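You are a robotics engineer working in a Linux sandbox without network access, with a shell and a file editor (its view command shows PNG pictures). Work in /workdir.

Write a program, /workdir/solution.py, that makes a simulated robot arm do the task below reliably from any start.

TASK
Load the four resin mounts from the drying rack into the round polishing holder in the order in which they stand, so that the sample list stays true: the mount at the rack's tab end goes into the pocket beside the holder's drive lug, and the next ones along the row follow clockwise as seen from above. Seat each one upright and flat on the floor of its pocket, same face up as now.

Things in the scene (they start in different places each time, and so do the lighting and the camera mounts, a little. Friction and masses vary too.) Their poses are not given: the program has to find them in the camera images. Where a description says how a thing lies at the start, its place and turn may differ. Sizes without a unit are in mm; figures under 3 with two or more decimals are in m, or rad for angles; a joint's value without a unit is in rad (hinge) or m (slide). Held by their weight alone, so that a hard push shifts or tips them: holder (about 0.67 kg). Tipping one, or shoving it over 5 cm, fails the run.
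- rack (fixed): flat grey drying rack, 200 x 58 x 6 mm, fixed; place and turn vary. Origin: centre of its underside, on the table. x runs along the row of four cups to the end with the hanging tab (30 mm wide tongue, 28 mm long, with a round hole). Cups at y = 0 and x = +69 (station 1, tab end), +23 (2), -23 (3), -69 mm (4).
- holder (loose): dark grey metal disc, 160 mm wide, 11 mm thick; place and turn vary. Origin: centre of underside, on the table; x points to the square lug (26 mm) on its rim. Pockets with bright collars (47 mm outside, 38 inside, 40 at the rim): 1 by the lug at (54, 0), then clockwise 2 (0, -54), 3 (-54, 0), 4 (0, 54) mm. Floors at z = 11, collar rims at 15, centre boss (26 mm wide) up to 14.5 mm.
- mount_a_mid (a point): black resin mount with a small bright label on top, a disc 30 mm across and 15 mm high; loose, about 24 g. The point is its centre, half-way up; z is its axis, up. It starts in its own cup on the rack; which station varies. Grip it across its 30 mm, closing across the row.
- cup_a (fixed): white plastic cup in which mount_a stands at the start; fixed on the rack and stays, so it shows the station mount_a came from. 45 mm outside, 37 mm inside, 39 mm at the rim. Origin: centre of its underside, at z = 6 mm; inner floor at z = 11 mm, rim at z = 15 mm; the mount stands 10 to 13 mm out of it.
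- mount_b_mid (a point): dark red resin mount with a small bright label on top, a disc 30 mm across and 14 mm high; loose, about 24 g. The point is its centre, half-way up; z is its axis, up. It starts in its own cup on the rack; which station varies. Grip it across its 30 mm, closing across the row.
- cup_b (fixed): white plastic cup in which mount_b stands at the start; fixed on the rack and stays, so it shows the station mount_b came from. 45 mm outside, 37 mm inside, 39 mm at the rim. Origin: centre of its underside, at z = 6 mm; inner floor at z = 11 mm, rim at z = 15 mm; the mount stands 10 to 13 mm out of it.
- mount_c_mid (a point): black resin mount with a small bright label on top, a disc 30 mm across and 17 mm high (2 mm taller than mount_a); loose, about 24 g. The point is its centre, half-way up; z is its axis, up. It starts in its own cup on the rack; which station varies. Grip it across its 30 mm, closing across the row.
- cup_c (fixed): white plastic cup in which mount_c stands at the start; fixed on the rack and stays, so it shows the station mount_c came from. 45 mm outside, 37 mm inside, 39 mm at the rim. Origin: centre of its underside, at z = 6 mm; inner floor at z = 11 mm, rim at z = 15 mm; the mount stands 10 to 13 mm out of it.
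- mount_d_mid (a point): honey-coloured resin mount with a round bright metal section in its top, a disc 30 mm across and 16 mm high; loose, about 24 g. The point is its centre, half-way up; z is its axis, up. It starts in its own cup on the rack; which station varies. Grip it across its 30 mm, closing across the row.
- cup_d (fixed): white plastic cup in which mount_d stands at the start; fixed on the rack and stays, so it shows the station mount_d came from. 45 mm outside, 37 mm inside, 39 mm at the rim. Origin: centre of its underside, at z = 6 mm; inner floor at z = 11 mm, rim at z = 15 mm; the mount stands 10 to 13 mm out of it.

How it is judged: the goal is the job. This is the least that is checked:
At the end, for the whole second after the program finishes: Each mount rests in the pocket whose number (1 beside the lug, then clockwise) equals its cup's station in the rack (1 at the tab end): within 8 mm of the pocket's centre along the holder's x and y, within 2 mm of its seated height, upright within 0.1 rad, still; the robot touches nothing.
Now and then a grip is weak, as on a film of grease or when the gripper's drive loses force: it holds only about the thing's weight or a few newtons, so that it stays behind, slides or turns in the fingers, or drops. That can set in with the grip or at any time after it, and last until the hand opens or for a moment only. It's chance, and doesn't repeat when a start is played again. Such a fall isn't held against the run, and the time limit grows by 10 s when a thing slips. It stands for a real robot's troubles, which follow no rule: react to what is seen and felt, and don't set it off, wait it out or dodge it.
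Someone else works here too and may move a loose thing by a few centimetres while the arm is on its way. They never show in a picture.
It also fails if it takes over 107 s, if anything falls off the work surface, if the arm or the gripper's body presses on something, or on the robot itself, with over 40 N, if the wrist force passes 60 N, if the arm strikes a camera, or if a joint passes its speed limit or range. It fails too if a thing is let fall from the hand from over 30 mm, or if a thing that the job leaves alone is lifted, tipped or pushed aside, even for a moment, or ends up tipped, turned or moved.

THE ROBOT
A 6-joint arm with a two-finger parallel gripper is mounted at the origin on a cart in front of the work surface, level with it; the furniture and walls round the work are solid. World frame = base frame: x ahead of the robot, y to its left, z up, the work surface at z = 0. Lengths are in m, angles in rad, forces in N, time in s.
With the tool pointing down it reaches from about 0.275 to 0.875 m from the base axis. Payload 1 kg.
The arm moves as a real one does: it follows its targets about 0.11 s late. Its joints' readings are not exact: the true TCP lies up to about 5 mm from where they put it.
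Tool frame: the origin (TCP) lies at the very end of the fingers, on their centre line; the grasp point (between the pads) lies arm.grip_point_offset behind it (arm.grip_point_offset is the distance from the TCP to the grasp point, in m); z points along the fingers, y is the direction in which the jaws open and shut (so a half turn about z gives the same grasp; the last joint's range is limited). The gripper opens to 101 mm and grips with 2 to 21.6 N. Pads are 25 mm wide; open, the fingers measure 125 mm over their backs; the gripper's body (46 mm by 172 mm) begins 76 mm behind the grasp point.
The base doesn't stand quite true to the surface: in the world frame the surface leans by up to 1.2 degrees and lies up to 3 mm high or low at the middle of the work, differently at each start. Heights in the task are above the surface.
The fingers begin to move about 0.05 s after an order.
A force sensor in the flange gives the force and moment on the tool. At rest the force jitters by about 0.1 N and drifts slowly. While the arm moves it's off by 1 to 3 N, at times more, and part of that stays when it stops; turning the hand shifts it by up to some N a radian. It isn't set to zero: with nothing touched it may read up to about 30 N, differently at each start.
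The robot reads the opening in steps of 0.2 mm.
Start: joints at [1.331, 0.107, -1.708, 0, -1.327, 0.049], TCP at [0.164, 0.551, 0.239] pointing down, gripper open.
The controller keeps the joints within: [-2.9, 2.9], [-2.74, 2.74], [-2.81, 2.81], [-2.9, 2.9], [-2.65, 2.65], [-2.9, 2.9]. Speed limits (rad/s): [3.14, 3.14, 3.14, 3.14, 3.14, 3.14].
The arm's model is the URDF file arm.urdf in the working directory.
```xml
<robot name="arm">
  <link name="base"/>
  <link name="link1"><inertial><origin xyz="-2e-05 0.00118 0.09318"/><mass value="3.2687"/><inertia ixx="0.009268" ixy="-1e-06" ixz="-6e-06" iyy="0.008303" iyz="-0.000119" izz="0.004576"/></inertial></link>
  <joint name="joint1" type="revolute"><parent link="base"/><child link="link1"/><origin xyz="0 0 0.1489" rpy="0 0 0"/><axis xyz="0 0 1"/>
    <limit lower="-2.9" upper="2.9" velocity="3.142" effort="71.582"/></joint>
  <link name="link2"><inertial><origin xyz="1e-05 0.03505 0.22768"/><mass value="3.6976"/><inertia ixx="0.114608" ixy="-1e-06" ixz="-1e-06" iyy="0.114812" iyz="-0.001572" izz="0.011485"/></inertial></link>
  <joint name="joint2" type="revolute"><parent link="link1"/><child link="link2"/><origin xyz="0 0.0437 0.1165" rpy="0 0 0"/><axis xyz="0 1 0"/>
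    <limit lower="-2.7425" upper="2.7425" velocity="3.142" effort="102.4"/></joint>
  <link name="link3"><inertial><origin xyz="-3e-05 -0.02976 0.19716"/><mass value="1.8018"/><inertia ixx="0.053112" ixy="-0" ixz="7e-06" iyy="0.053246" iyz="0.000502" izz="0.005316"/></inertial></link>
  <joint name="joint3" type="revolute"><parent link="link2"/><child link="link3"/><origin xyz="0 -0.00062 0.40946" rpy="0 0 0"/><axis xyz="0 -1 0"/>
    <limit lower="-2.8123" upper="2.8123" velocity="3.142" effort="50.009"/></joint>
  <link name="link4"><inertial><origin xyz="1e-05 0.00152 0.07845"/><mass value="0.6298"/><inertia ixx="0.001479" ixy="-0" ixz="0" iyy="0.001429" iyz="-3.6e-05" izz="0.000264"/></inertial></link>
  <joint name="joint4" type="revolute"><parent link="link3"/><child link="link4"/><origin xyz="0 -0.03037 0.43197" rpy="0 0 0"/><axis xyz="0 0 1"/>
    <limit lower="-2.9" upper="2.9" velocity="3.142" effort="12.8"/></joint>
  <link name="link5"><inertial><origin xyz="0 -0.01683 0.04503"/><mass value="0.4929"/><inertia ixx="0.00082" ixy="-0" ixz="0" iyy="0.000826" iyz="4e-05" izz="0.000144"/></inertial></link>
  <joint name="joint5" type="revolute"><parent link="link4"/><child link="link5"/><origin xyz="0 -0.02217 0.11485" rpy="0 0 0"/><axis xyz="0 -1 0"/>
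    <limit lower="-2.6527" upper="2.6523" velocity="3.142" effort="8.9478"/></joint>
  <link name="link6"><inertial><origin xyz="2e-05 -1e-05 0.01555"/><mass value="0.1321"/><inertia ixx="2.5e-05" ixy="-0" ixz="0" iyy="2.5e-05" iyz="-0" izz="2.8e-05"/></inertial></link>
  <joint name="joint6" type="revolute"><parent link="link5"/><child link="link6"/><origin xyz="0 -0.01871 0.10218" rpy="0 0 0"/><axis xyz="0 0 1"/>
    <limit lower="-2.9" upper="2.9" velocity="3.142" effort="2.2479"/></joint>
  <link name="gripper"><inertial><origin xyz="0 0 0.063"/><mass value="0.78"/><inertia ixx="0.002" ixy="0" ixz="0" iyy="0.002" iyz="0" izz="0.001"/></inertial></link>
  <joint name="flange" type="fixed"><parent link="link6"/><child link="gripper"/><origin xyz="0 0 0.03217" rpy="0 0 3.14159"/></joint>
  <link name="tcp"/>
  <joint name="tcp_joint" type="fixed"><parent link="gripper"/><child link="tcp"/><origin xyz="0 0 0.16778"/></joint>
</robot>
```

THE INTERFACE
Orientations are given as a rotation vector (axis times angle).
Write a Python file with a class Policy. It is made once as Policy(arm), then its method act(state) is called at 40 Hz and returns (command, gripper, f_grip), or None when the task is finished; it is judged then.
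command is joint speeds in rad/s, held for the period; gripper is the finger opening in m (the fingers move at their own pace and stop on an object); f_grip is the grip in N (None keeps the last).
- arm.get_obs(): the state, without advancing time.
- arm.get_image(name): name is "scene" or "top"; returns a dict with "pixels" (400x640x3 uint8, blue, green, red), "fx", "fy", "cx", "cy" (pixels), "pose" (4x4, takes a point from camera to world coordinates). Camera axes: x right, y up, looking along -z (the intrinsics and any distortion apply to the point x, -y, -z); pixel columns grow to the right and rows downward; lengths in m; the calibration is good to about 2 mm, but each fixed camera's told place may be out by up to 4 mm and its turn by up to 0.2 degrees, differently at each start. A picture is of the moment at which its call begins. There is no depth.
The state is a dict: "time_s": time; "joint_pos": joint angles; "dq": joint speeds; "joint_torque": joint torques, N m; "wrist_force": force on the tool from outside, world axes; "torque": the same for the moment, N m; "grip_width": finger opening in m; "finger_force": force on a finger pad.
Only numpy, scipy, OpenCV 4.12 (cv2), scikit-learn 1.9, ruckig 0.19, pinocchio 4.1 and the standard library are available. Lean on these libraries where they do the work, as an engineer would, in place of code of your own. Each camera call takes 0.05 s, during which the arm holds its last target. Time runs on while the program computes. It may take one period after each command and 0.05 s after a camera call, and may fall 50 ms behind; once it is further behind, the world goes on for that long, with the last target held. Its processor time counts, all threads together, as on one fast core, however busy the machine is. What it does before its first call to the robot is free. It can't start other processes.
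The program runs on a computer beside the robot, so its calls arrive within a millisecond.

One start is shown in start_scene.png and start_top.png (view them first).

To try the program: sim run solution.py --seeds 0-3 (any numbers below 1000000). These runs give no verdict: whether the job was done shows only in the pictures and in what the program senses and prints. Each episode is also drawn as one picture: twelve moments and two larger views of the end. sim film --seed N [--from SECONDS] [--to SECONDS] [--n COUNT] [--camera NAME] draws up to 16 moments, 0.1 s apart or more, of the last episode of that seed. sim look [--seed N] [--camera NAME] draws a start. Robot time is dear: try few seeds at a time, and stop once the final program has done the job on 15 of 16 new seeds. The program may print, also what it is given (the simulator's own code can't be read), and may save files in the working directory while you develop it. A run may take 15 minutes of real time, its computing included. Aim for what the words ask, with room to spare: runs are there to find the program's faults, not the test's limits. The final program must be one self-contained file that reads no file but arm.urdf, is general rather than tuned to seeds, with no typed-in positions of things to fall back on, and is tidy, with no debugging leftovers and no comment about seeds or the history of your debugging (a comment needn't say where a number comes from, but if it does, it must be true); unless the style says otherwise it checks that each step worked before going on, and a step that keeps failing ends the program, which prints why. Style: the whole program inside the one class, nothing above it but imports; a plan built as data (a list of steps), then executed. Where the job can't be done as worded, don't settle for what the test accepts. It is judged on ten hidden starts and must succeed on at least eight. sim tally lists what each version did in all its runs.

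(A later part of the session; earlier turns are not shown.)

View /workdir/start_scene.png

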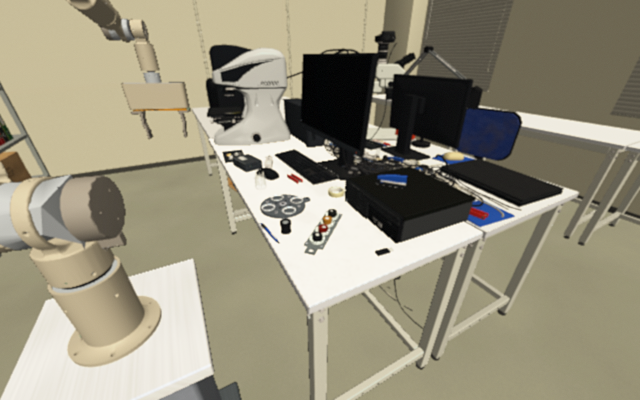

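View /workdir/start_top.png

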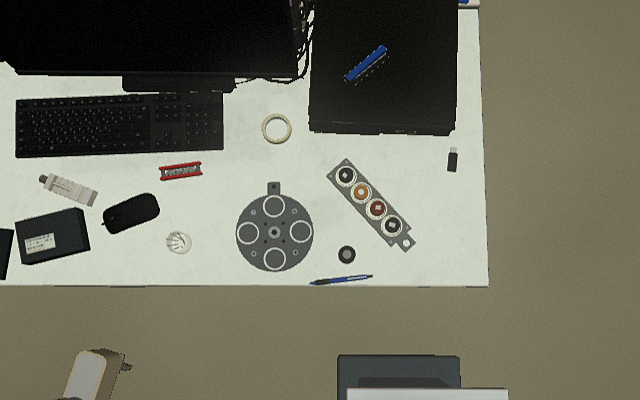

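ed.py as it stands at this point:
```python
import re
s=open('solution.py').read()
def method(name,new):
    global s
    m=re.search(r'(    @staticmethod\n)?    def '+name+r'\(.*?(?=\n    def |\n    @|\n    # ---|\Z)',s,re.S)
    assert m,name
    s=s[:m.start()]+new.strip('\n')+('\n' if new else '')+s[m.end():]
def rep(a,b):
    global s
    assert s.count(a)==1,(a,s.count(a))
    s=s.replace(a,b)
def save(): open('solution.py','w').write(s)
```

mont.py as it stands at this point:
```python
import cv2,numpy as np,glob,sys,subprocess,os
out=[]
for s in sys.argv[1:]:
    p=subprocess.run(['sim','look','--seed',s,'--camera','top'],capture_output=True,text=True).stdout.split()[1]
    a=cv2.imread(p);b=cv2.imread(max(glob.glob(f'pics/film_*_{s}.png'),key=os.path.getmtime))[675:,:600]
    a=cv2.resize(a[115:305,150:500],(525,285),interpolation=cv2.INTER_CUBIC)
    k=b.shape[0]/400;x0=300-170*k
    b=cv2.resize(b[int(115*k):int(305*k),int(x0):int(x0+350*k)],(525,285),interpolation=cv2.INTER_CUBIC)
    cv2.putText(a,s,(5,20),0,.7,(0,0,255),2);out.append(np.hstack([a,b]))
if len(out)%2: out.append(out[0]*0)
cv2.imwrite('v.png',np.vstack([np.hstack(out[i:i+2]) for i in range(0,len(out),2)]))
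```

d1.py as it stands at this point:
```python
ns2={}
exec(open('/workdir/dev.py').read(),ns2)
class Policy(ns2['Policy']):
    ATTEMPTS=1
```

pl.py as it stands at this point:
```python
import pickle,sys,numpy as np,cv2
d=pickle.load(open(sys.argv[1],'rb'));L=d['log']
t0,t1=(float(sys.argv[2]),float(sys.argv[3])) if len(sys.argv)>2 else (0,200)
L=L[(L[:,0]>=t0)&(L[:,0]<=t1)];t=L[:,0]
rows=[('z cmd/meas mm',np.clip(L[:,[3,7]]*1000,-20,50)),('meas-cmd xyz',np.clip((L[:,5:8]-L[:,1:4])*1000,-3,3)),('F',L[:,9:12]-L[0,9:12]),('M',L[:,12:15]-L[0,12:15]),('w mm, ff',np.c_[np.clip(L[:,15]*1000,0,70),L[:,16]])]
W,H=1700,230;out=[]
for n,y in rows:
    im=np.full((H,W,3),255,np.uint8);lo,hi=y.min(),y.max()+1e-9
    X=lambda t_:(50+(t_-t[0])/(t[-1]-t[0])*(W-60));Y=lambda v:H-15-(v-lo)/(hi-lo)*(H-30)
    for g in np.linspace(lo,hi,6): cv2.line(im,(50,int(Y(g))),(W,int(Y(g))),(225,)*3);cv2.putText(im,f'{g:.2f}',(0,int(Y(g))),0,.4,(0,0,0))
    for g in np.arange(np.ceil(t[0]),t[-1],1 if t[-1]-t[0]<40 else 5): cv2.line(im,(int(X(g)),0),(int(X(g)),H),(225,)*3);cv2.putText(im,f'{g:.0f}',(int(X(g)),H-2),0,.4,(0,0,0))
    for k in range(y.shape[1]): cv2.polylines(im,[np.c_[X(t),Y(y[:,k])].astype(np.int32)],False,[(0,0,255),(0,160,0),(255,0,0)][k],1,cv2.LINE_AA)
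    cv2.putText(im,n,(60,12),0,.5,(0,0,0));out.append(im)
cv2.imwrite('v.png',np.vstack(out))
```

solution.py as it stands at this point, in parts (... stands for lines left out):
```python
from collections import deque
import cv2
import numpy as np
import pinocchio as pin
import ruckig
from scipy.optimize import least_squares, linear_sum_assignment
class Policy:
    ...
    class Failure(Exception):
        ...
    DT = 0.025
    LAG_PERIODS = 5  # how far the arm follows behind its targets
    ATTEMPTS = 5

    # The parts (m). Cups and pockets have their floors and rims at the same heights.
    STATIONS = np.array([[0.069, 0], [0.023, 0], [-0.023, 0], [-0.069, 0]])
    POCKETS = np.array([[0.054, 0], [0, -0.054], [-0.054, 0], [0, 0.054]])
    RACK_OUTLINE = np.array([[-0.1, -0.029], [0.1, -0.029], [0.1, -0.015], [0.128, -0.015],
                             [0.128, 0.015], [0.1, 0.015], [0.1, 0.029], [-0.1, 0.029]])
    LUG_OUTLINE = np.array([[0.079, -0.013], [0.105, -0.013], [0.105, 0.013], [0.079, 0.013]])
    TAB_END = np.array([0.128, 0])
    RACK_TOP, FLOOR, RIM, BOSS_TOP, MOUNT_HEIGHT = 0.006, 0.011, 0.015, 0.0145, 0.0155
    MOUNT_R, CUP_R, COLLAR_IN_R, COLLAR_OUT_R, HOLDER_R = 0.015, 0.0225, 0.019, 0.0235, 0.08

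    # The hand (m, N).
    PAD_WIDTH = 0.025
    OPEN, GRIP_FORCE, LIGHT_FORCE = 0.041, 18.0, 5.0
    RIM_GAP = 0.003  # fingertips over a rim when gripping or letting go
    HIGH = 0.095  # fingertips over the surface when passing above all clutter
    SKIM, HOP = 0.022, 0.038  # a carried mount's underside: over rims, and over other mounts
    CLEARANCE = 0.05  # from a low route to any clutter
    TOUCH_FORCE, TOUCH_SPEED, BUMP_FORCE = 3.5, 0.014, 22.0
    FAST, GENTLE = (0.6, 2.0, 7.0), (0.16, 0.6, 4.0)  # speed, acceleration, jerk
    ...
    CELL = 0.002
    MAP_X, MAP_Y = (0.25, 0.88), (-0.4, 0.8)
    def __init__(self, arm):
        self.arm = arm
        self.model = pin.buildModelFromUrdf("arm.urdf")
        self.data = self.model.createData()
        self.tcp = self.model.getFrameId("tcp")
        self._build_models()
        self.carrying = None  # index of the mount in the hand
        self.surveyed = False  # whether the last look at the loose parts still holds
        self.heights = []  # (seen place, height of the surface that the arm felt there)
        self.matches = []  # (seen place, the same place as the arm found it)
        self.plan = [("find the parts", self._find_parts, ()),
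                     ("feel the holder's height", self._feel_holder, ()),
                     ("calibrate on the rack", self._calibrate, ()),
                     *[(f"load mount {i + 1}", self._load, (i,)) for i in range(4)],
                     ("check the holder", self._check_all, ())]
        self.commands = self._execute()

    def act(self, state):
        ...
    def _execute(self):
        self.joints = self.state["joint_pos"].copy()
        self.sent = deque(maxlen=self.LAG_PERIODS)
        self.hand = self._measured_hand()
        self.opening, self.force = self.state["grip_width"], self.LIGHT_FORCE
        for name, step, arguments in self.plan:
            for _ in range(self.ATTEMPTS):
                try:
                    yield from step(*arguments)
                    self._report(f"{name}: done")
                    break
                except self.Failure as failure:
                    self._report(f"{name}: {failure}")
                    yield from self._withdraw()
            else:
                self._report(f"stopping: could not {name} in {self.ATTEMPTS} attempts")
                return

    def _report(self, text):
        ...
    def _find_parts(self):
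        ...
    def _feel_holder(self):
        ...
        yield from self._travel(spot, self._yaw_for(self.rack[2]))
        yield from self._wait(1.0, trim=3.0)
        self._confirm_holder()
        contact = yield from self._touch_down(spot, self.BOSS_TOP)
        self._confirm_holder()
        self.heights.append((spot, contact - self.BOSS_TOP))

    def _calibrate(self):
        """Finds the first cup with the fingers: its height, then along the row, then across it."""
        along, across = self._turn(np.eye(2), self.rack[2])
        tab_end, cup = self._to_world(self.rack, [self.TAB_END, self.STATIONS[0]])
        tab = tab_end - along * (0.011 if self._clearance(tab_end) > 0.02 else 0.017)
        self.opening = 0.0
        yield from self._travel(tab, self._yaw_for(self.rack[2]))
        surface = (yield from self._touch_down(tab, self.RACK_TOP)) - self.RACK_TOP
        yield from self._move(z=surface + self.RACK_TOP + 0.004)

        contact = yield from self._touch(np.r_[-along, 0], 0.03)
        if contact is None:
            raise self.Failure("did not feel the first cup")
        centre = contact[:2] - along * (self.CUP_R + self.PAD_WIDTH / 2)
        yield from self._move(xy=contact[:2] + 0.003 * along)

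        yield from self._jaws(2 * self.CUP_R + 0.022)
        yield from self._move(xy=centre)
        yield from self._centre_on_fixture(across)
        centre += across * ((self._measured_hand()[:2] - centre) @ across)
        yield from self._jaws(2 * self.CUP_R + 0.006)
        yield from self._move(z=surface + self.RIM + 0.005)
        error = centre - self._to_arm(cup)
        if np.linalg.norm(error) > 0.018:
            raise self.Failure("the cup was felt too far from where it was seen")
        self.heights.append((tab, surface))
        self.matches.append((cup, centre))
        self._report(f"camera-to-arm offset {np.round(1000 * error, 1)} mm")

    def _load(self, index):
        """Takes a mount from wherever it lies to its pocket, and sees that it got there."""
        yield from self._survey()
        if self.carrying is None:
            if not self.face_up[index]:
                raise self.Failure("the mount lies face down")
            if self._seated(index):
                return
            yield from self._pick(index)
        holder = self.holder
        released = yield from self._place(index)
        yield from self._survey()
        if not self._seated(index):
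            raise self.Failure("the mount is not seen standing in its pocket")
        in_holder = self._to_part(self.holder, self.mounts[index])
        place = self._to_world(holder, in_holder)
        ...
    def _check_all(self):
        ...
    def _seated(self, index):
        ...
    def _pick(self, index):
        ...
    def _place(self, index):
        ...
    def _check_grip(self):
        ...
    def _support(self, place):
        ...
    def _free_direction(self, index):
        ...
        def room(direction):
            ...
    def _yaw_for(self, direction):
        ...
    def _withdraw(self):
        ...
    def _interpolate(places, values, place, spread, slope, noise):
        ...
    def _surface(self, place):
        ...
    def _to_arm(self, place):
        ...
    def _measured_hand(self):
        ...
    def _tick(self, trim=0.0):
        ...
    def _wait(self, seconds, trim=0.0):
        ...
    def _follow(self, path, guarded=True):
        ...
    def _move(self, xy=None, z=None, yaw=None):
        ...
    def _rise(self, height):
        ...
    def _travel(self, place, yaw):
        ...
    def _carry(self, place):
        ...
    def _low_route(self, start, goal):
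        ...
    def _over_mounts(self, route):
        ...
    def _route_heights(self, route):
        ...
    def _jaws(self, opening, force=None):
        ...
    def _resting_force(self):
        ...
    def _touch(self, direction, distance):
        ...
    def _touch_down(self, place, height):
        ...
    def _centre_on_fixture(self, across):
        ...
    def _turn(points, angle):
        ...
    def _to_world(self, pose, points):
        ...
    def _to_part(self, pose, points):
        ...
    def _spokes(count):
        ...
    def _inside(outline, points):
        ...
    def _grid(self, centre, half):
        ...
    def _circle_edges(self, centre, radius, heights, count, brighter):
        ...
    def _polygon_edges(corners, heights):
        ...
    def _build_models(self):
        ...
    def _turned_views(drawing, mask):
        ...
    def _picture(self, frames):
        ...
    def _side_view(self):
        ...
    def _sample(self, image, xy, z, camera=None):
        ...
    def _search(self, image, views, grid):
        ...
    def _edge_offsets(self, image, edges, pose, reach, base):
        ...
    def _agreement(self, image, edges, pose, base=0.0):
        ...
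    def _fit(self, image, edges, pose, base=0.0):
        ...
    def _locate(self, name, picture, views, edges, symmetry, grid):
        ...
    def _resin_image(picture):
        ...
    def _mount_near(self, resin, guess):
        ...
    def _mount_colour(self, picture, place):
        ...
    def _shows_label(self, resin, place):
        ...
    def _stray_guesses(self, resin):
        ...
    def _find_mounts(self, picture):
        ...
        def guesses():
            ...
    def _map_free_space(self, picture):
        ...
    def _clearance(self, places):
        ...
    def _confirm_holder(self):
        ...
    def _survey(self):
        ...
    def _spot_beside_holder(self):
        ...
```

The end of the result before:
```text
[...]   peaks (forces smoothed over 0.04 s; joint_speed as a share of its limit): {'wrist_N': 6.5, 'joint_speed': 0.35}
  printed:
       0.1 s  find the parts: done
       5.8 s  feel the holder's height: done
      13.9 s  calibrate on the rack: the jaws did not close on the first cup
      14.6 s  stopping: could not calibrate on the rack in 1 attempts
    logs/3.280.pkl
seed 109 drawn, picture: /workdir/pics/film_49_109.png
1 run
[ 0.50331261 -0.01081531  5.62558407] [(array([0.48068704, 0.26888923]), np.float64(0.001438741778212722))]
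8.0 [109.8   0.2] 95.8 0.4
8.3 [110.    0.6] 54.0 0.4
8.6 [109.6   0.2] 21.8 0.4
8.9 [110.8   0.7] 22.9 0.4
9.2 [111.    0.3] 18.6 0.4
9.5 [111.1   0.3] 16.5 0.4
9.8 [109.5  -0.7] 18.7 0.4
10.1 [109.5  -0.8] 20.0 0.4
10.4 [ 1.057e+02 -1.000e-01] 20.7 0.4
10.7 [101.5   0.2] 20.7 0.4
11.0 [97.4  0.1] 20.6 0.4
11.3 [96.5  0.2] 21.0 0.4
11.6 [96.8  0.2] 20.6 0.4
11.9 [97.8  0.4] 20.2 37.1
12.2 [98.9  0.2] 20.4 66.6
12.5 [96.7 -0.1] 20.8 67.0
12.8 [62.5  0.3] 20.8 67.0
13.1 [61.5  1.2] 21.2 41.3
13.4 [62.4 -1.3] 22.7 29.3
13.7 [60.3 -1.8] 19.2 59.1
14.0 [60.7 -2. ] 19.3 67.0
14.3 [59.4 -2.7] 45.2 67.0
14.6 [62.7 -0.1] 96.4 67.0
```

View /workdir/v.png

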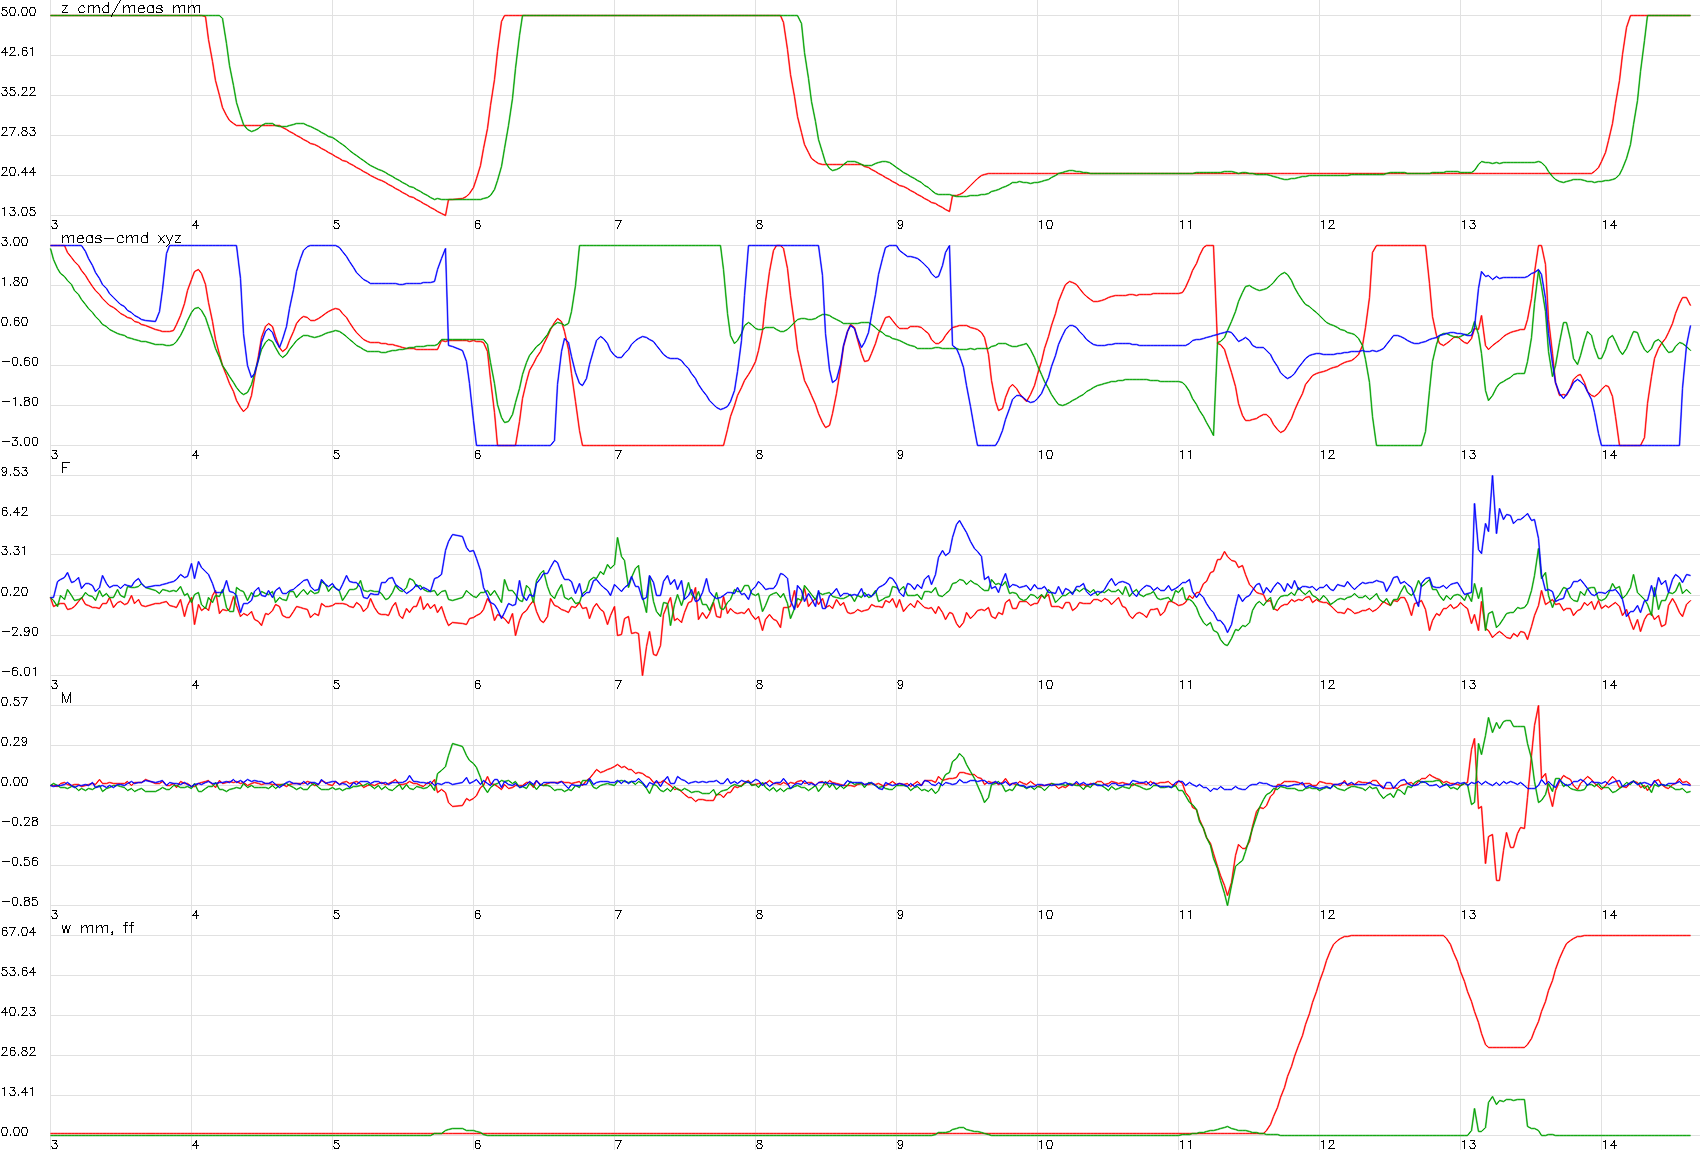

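```bash
cd /workdir; cat > e9.py <<'E'
import ed
from ed import method,rep
rep("for _ in range(self.ATTEMPTS):","for self.attempt in range(self.ATTEMPTS):")
method('_calibrate','''
    def _calibrate(self):
        """Finds the first cup with the fingers, starting on the tab: along the row, height, then across.

        The first landing is uncalibrated and may catch the cup or clutter at the tab's end, so it
        only gives a rough height, and each attempt lands somewhere else.
        """
        along, across = self._turn(np.eye(2), self.rack[2])
        tab_end, cup = self._to_world(self.rack, [self.TAB_END, self.STATIONS[0]])
        insets = (0.011, 0.004, 0.018) if self._clearance(tab_end) > 0.02 else (0.017, 0.024, 0.011)
        tab = tab_end - along * insets[self.attempt % len(insets)]
        self.opening = 0.0
        yield from self._travel(tab, self._yaw_for(self.rack[2]))
        landing = yield from self._touch_down(tab, self.RACK_TOP)
        yield from self._move(z=landing + 0.003)

        wall = yield from self._touch(np.r_[-along, 0], 0.034)
        if wall is None:
            raise self.Failure("did not feel the first cup")
        centre = wall[:2] - along * (self.CUP_R + self.PAD_WIDTH / 2)
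        yield from self._move(xy=wall[:2] + 0.003 * along)
        plate = yield from self._touch([0, 0, -1], 0.016)
        if plate is None:
            raise self.Failure("did not feel the rack beside the first cup")
        surface = plate[2] - self.RACK_TOP
        yield from self._move(z=plate[2] + 0.004)

        yield from self._jaws(2 * self.CUP_R + 0.022)
        yield from self._move(xy=centre)
        yield from self._centre_on_fixture(across)
        centre += across * ((self._measured_hand()[:2] - centre) @ across)
        yield from self._jaws(2 * self.CUP_R + 0.006)
        yield from self._move(z=surface + self.RIM + 0.005)
        error = centre - self._to_arm(cup)
        if np.linalg.norm(error) > 0.018:
            raise self.Failure("the cup was felt too far from where it was seen")
        self.heights.append((tab, surface))
        self.matches.append((cup, centre))
        self._report(f"camera-to-arm offset {np.round(1000 * error, 1)} mm")
''')
ed.save()
E
python3 e9.py; F='load mount .: done\|parts: done\|height: done\|rack: done\|printed\|drawn'
sim run solution.py --seeds 109 | grep -v "$F"
```

```text
seed 109: ran (58.3 s, 0.42 s of it while the program computed)
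  peaks (forces smoothed over 0.04 s; joint_speed as a share of its limit): {'wrist_N': 6.18, 'joint_speed': 0.46}
      15.0 s  camera-to-arm offset [-4.5  5.6] mm
      24.9 s  seen 4.2 mm off centre
      35.5 s  seen 1.0 mm off centre
      45.4 s  seen 1.0 mm off centre
      56.6 s  seen 1.1 mm off centre
      56.9 s  check the holder: done
1 run
```

```bash
cd /workdir; F='load mount .: done\|parts: done\|height: done\|rack: done\|printed\|drawn'
sim run solution.py --seeds 300-307 | grep -v "$F"; python3 mont.py $(seq 300 307) 109
```

View /workdir/v.png

```text
seed 300: ran (61.46 s, 0.83 s of it while the program computed)
  peaks (forces smoothed over 0.04 s; joint_speed as a share of its limit): {'wrist_N': 6.83, 'joint_speed': 0.47}; upsets: ['holder was moved 15 mm at 2.4 s']
       4.3 s  feel the holder's height: the holder has been moved
      19.7 s  camera-to-arm offset [-1.6 -2. ] mm
      29.2 s  seen 3.6 mm off centre
      40.3 s  seen 1.2 mm off centre
      50.4 s  seen 0.9 mm off centre
      59.8 s  seen 0.8 mm off centre
      60.0 s  check the holder: done
seed 301: ran (68.71 s, 0.96 s of it while the program computed)
  peaks (forces smoothed over 0.04 s; joint_speed as a share of its limit): {'wrist_N': 7.39, 'joint_speed': 0.49}; upsets: ['holder was moved 23 mm at 2.0 s']
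       3.6 s  feel the holder's height: the holder has been moved
      19.2 s  camera-to-arm offset [0.9 2.1] mm
      29.2 s  seen 3.1 mm off centre
      41.6 s  seen 2.4 mm off centre
      54.4 s  seen 1.5 mm off centre
      66.8 s  seen 1.3 mm off centre
      67.3 s  check the holder: done
seed 302: ran (64.8 s, 1.1 s of it while the program computed)
  peaks (forces smoothed over 0.04 s; joint_speed as a share of its limit): {'wrist_N': 6.19, 'joint_speed': 0.49}; upsets: ['holder was moved 35 mm at 1.9 s']
       3.5 s  feel the holder's height: the holder has been moved
      19.2 s  camera-to-arm offset [-5.3 -2.6] mm
      27.6 s  seen 3.2 mm off centre
      37.8 s  seen 0.3 mm off centre
      41.4 s  load mount 3: poor grip (29.1 mm, 7.8 N)
      52.9 s  seen 2.7 mm off centre
      63.0 s  seen 1.8 mm off centre
      63.2 s  check the holder: done
seed 303: ran (62.52 s, 0.74 s of it while the program computed)
  peaks (forces smoothed over 0.04 s; joint_speed as a share of its limit): {'wrist_N': 6.48, 'joint_speed': 0.49}
      16.2 s  camera-to-arm offset [-5.2 -1.7] mm
      25.2 s  seen 2.6 mm off centre
      35.9 s  seen 0.6 mm off centre
      46.3 s  seen 1.3 mm off centre
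      49.8 s  load mount 4: poor grip (29.7 mm, 5.6 N)
      60.7 s  seen 1.6 mm off centre
      61.1 s  check the holder: done
seed 304: ran (57.54 s, 0.79 s of it while the program computed)
  peaks (forces smoothed over 0.04 s; joint_speed as a share of its limit): {'wrist_N': 6.04, 'joint_speed': 0.48}
      16.2 s  camera-to-arm offset [ 0.9 -9.1] mm
      25.7 s  seen 1.4 mm off centre
      36.2 s  seen 1.3 mm off centre
      45.9 s  seen 0.7 mm off centre
      55.6 s  seen 0.3 mm off centre
      56.1 s  check the holder: done
seed 305: ran (46.38 s, 0.71 s of it while the program computed)
  peaks (forces smoothed over 0.04 s; joint_speed as a share of its limit): {'wrist_N': 12.81, 'joint_speed': 0.44}; upsets: ['holder was moved 32 mm at 1.6 s']
       3.2 s  feel the holder's height: the holder has been moved
      16.0 s  calibrate on the rack: did not feel the first cup
      22.5 s  calibrate on the rack: did not feel the first cup
      31.3 s  calibrate on the rack: the jaws did not close on the first cup
      37.8 s  calibrate on the rack: did not feel the first cup
      44.3 s  calibrate on the rack: did not feel the first cup
      45.1 s  stopping: could not calibrate on the rack in 5 attempts
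seed 306: ran (59.95 s, 0.9 s of it while the program computed)
  peaks (forces smoothed over 0.04 s; joint_speed as a share of its limit): {'wrist_N': 6.62, 'joint_speed': 0.43}; upsets: ['holder was moved 31 mm at 2.0 s']
       3.8 s  feel the holder's height: the holder has been moved
      19.0 s  camera-to-arm offset [-1.6 -4.5] mm
      26.7 s  seen 2.4 mm off centre
      36.8 s  seen 1.0 mm off centre
      44.1 s  the grip has weakened
      47.7 s  seen 2.7 mm off centre
      58.3 s  seen 2.1 mm off centre
      58.5 s  check the holder: done
seed 307: ran (63.32 s, 0.67 s of it while the program computed)
  peaks (forces smoothed over 0.04 s; joint_speed as a share of its limit): {'wrist_N': 9.35, 'joint_speed': 0.49}
      15.4 s  camera-to-arm offset [-0.8 -9.4] mm
      25.4 s  seen 0.7 mm off centre
      37.1 s  seen 1.2 mm off centre
      49.0 s  seen 0.7 mm off centre
      61.3 s  seen 0.8 mm off centre
      61.9 s  check the holder: done
8 run
```

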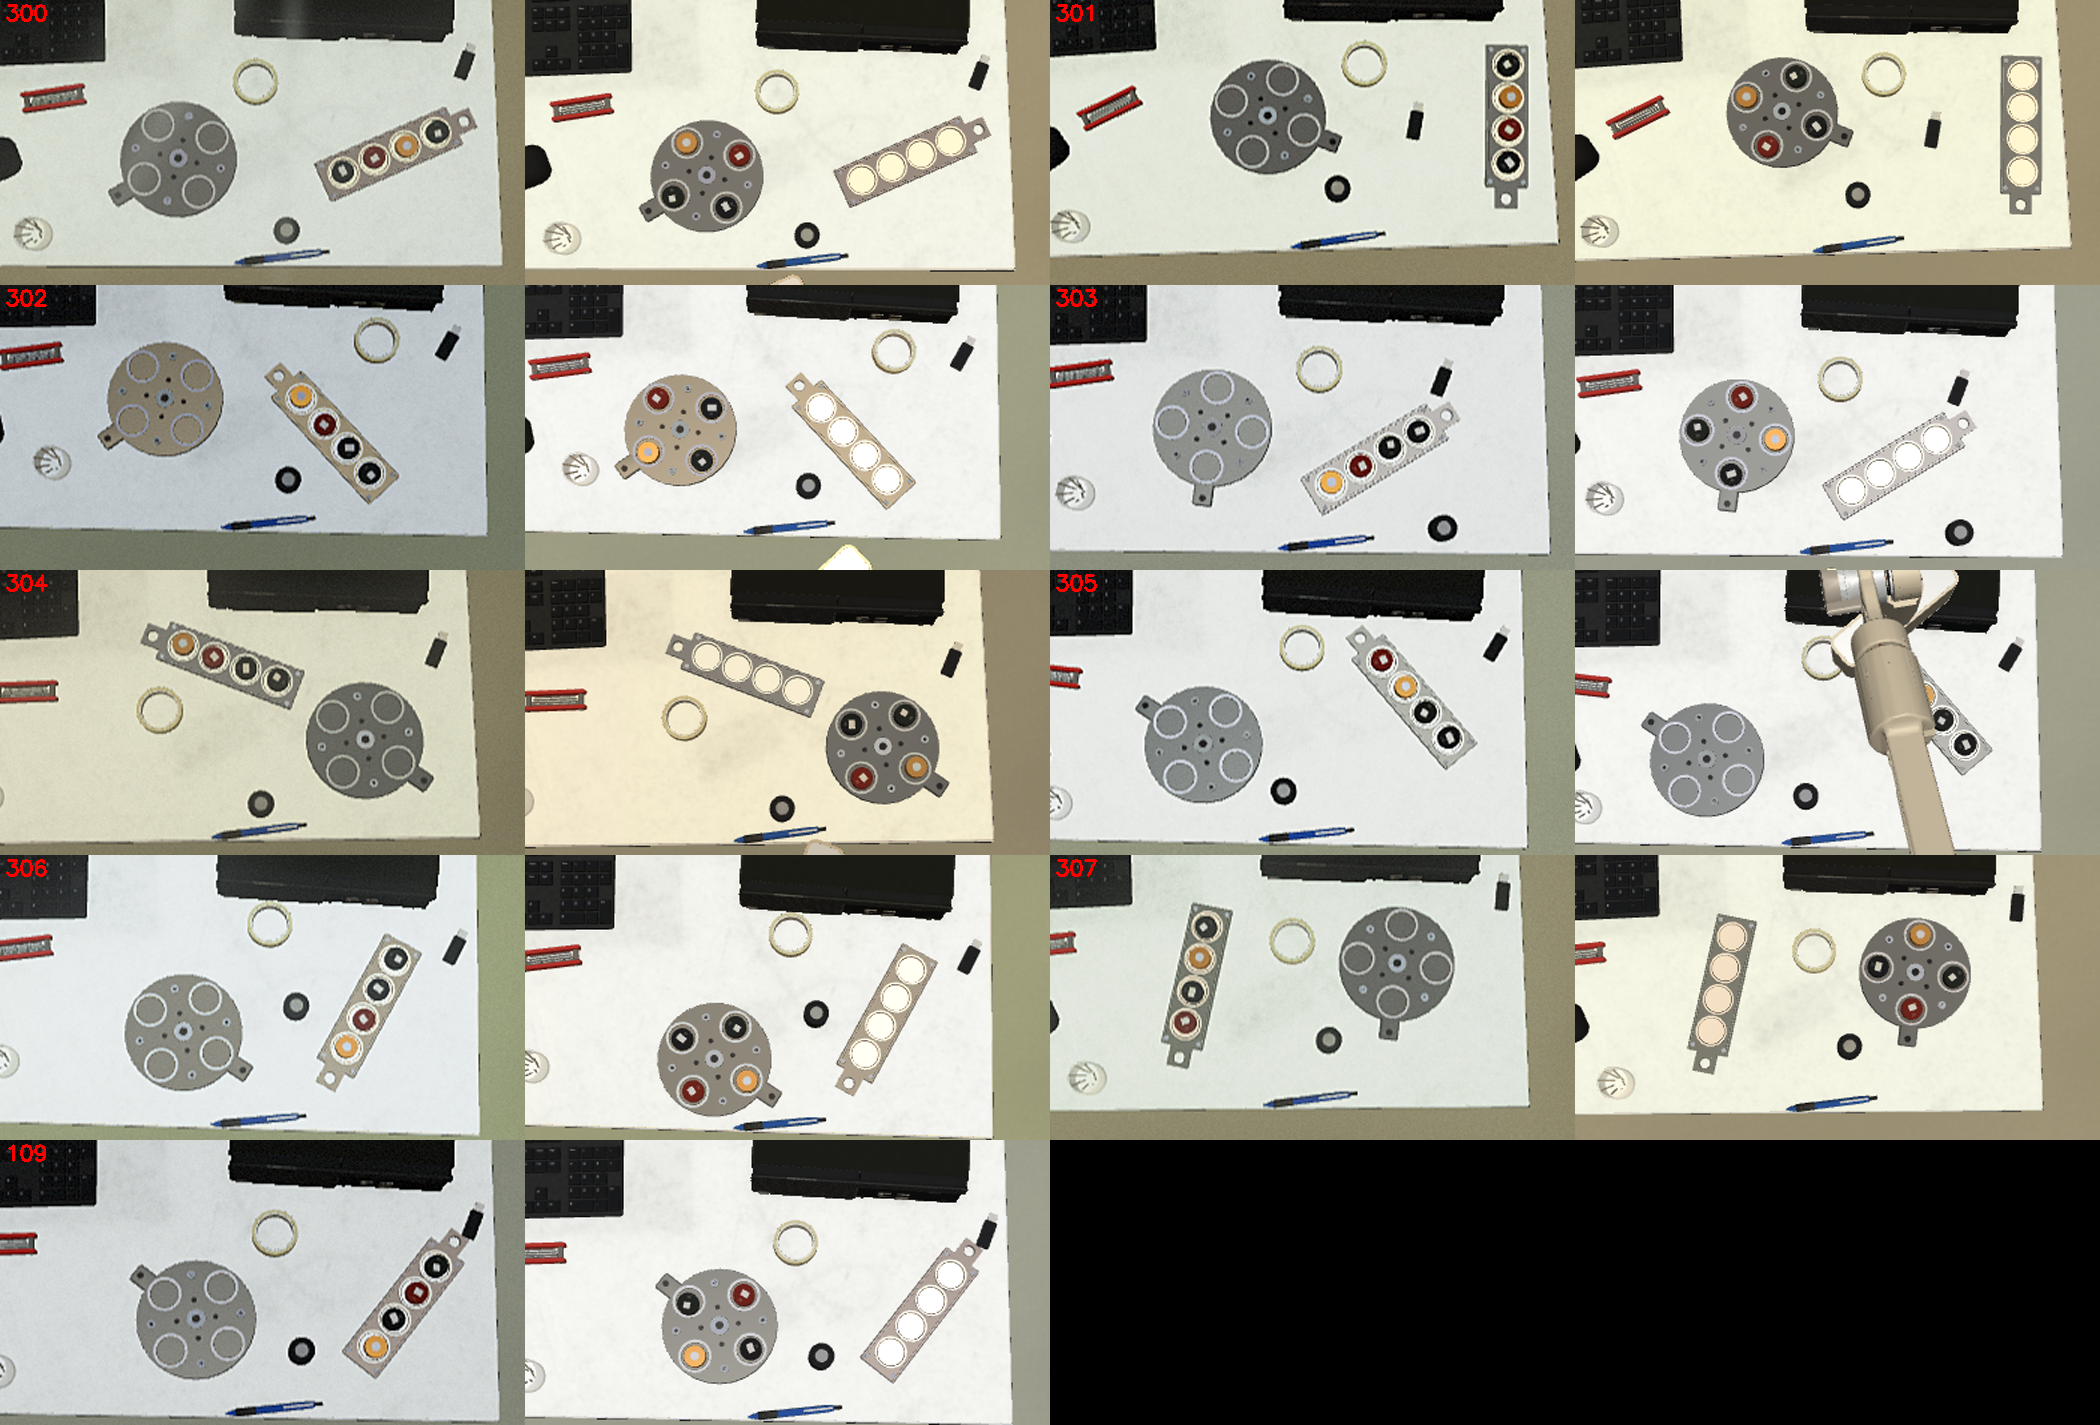

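```bash
cd /workdir; sed -i 's/ATTEMPTS=1/ATTEMPTS=3/' d1.py; sim run d1.py --seeds 305; f=$(ls -t logs/*.pkl|head -1); python3 pl.py $f 9 32; python3 -c "
import pickle,numpy as np,cv2
d=pickle.load(open('$f','rb'));L=d['log'];r=d['rack'];print(r,d['heights'])
R=np.array([[np.cos(r[2]),-np.sin(r[2])],[np.sin(r[2]),np.cos(r[2])]])
for i in range(np.searchsorted(L[:,0],11),len(L),20): print(L[i,0].round(1),((L[i,5:7]-r[:2])@R*1000).round(1),(L[i,5:8]*1000).round(1),(L[i,15]*1000).round(1))"; sim film --seed 305 --from 13 --to 15 --n 2 --camera scene
```

View /workdir/v.png

```text
seed 305: ran (33.4 s, 0.78 s of it while the program computed)
  peaks (forces smoothed over 0.04 s; joint_speed as a share of its limit): {'wrist_N': 11.65, 'joint_speed': 0.44}; upsets: ['holder was moved 32 mm at 1.7 s']
  printed:
       0.1 s  find the parts: done
       3.3 s  feel the holder's height: the holder has been moved
       9.0 s  feel the holder's height: done
      16.1 s  calibrate on the rack: did not feel the first cup
      22.5 s  calibrate on the rack: did not feel the first cup
      31.4 s  calibrate on the rack: the jaws did not close on the first cup
      32.1 s  stopping: could not calibrate on the rack in 3 attempts
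    logs/8.131.pkl
seed 305 drawn, picture: /workdir/pics/film_59_305.png
1 run
[0.55006511 0.03134372 0.70709437] [(array([0.47267274, 0.34735798]), np.float64(0.0019374658835367552))]
11.0 [116.1   1.2] [637.6 107.7  96.1] 0.4
11.5 [115.   2.] [636.2 107.5  30. ] 0.4
12.0 [117.4   0.2] [639.2 107.7  23.4] 0.4
12.5 [116.3   0.4] [638.2 107.3  15.1] 0.4
13.0 [116.4   0.3] [638.4 107.3   8.3] 0.4
13.5 [115.4   0.9] [637.2 107.    8.8] 0.4
14.0 [114.2   0.6] [636.5 106.   11.8] 0.4
14.5 [106.7   0.3] [631.  100.9  11.3] 0.4
15.0 [99.8  0.3] [625.7  96.4  11.2] 0.4
15.5 [94.   0.1] [621.4  92.5  12.1] 0.4
16.0 [86.8 -0.5] [616.4  87.4  12.3] 0.4
16.5 [75.3  3.7] [604.9  83.1  33.5] 0.4
17.0 [79.2  2.1] [608.9  84.4  93.2] 0.4
17.5 [122.7   1.3] [642.5 112.1  94.7] 0.4
18.0 [121.3   1.9] [641.  111.6  32.5] 0.4
18.5 [123.6   0.7] [643.6 112.2  22.2] 0.4
19.0 [123.2   0.6] [643.3 111.8  15. ] 0.4
19.5 [123.4   0.5] [643.6 111.9   8.5] 0.4
20.0 [123.2   0.6] [643.3 111.8  10.6] 0.4
20.5 [119.5   0.4] [640.7 109.3  11.5] 0.4
21.0 [112.7   0.4] [635.5 104.9  11.4] 0.4
21.5 [105.8   0.4] [630.3 100.3  11.4] 0.4
22.0 [98.8  0.3] [625.   95.8  11.4] 0.4
22.5 [92.7 -0. ] [620.6  91.6  12.2] 0.4
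23.0 [88.4  0.9] [616.7  89.4  54.7] 0.4
23.5 [90.7  0.4] [618.8  90.6  95.8] 0.4
24.0 [111.5  -0.4] [635.1 103.5  94.2] 0.4
24.5 [108.5   1.2] [631.8 102.7  21.3] 0.4
25.0 [1.104e+02 1.000e-01] [633.9 103.1  20.9] 0.4
25.5 [109.6   0.6] [633. 103.  13.] 0.4
26.0 [109.8   0.2] [633.4 102.8   7.7] 0.4
26.5 [108.9   0.7] [632.4 102.6   9.2] 0.4
27.0 [104.9   0.3] [629.6  99.7  10.8] 0.4
27.5 [98.1  0.3] [624.4  95.3  10.8] 0.4
28.0 [94.1  0.1] [621.5  92.6  11.4] 0.4
28.5 [93.4 -0.7] [621.5  91.4  11.5] 0.4
29.0 [98.4  1.2] [624.1  96.2  11.9] 0.4
29.5 [98.8  0.9] [624.6  96.2  14.6] 61.9
30.0 [88.7  0.7] [617.   89.5  16.2] 67.0
30.5 [61.   0.3] [596.3  71.2  15.4] 44.6
31.0 [60.2 -0.1] [595.8  70.4  14.7] 34.6
31.5 [60.3 -0.7] [596.4  70.   13.9] 67.0
32.0 [62.6 -2.3] [599.2  70.3  89.5] 67.0
picture: /workdir/pics/part_1_305.png
```

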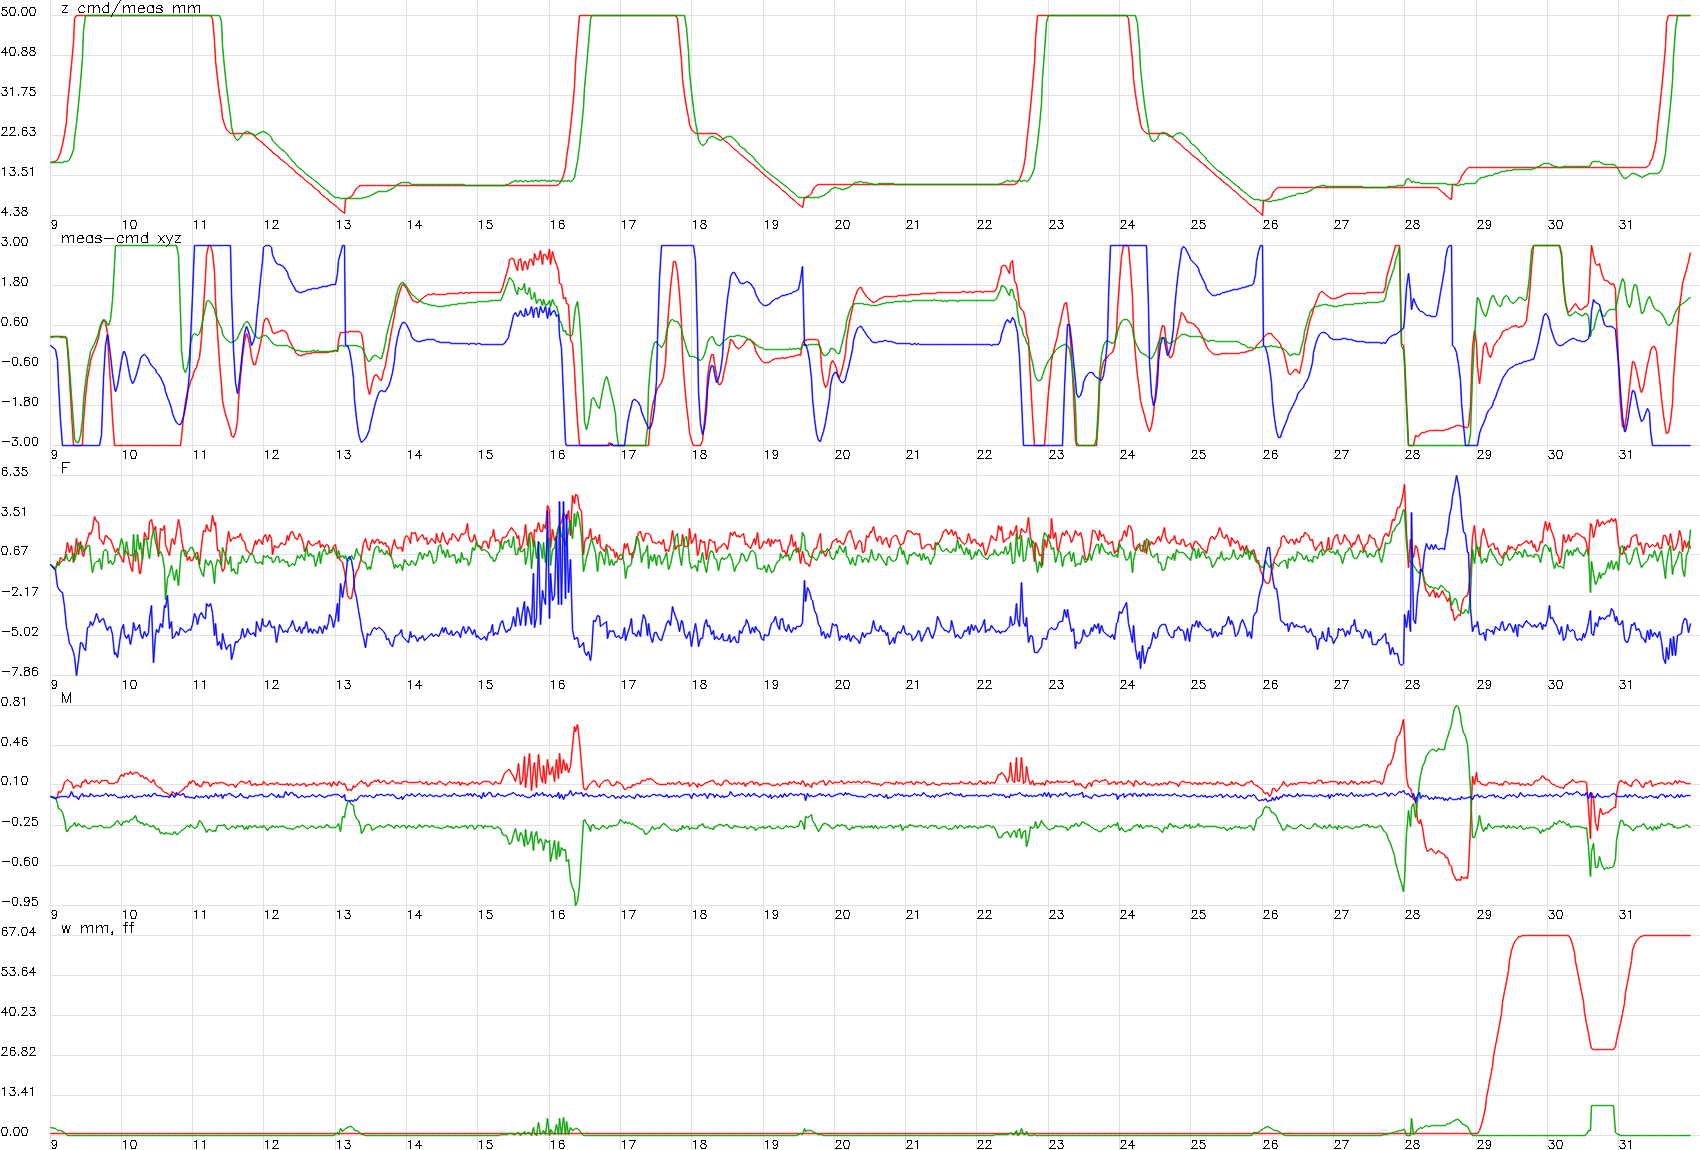

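```bash
cd /workdir; cat > e10.py <<'E'
import ed
from ed import method,rep
rep("    TAB_END = np.array([0.128, 0])\n","")
method('_calibrate','''
    def _calibrate(self):
        """Finds an end cup with the fingers: along the row, its height, then across the row.

        The more open end of the rack is tried first, and the other one if that fails.
        """
        index = sorted((0, 3), key=self._crowding)[self.attempt % 2]
        outward, across = self._turn(np.eye(2), self.rack[2]) * np.sign(self.STATIONS[index, 0])
        cup = self._to_world(self.rack, self.STATIONS[index])
        reach = self.CUP_R + self.PAD_WIDTH / 2
        self.opening = 0.0
        yield from self._travel(cup, self._yaw_for(self.rack[2]))
        top = yield from self._touch_down(cup, self.FLOOR + self.MOUNT_HEIGHT)
        rough = top - self.FLOOR - self.MOUNT_HEIGHT
        yield from self._move(z=top + 0.004)
        yield from self._move(xy=self._to_arm(cup) + outward * (reach + 0.012))
        yield from self._move(z=rough + self.RIM + 0.004)
        if (yield from self._touch([0, 0, -1], 0.009)) is not None:
            raise self.Failure("something is in the hand's way beside the end cup")

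        wall = yield from self._touch(np.r_[-outward, 0], 0.03)
        if wall is None:
            raise self.Failure("did not feel the end cup")
        yield from self._move(xy=wall[:2] + 0.003 * outward)
        plate = yield from self._touch([0, 0, -1], 0.011)
        if plate is None or abs(plate[2] - self.RACK_TOP - rough) > 0.0035:
            raise self.Failure("did not feel the rack beside the end cup")
        surface = plate[2] - self.RACK_TOP
        yield from self._move(z=plate[2] + 0.004)

        centre = wall[:2] - outward * reach
        yield from self._jaws(2 * self.CUP_R + 0.022)
        yield from self._move(xy=centre)
        yield from self._centre_on_fixture(across)
        centre += across * ((self._measured_hand()[:2] - centre) @ across)
        yield from self._jaws(2 * self.CUP_R + 0.006)
        yield from self._move(z=surface + self.RIM + 0.005)
        error = centre - self._to_arm(cup)
        if np.linalg.norm(error) > 0.018:
            raise self.Failure("the cup was felt too far from where it was seen")
        self.heights.append((cup + outward * reach, surface))
        self.matches.append((cup, centre))
        self._report(f"camera-to-arm offset at station {index + 1}: {np.round(1000 * error, 1)} mm")

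    def _crowding(self, index):
        """How much clutter lies under the hand when it feels for an end cup; under the fingers counts most."""
        def covered(length, width):
            area = np.dstack(np.meshgrid(np.arange(0, length, 0.004), np.arange(-width, width, 0.004)))
            places = self.STATIONS[index] + area.reshape(-1, 2) * np.sign(self.STATIONS[index, 0])
            return np.mean(self._clearance(self._to_world(self.rack, places)) == 0)

        return 10 * covered(0.068, 0.054) + covered(0.075, 0.09)
''')
ed.s=ed.s.replace("on the first cup","on the end cup")
ed.save()
E
python3 e10.py; F='load mount .: done\|parts: done\|height: done\|rack: done\|printed\|drawn'
sim run solution.py --seeds 305 | grep -v "$F"; sim run solution.py --seeds 109 | grep -v "$F"
```

```text
seed 305: ran (65.03 s, 0.83 s of it while the program computed)
  peaks (forces smoothed over 0.04 s; joint_speed as a share of its limit): {'wrist_N': 10.31, 'joint_speed': 0.47}; upsets: ['holder was moved 32 mm at 1.7 s']
       3.3 s  feel the holder's height: the holder has been moved
      20.6 s  camera-to-arm offset at station 4: [-3.  -9.4] mm
      31.7 s  seen 3.1 mm off centre
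      42.0 s  seen 0.7 mm off centre
      48.1 s  the grip has weakened
      52.2 s  seen 1.5 mm off centre
      63.4 s  seen 2.0 mm off centre
      63.6 s  check the holder: done
1 run
seed 109: ran (69.13 s, 0.7 s of it while the program computed)
  peaks (forces smoothed over 0.04 s; joint_speed as a share of its limit): {'wrist_N': 6.18, 'joint_speed': 0.46}
      17.6 s  camera-to-arm offset at station 1: [-4.5  5.6] mm
      20.0 s  the grip has weakened
      27.2 s  load mount 1: the mount is not seen standing in its pocket
      35.5 s  seen 2.3 mm off centre
      46.3 s  seen 3.3 mm off centre
      56.2 s  seen 1.6 mm off centre
      67.5 s  seen 2.4 mm off centre
      67.7 s  check the holder: done
1 run
```

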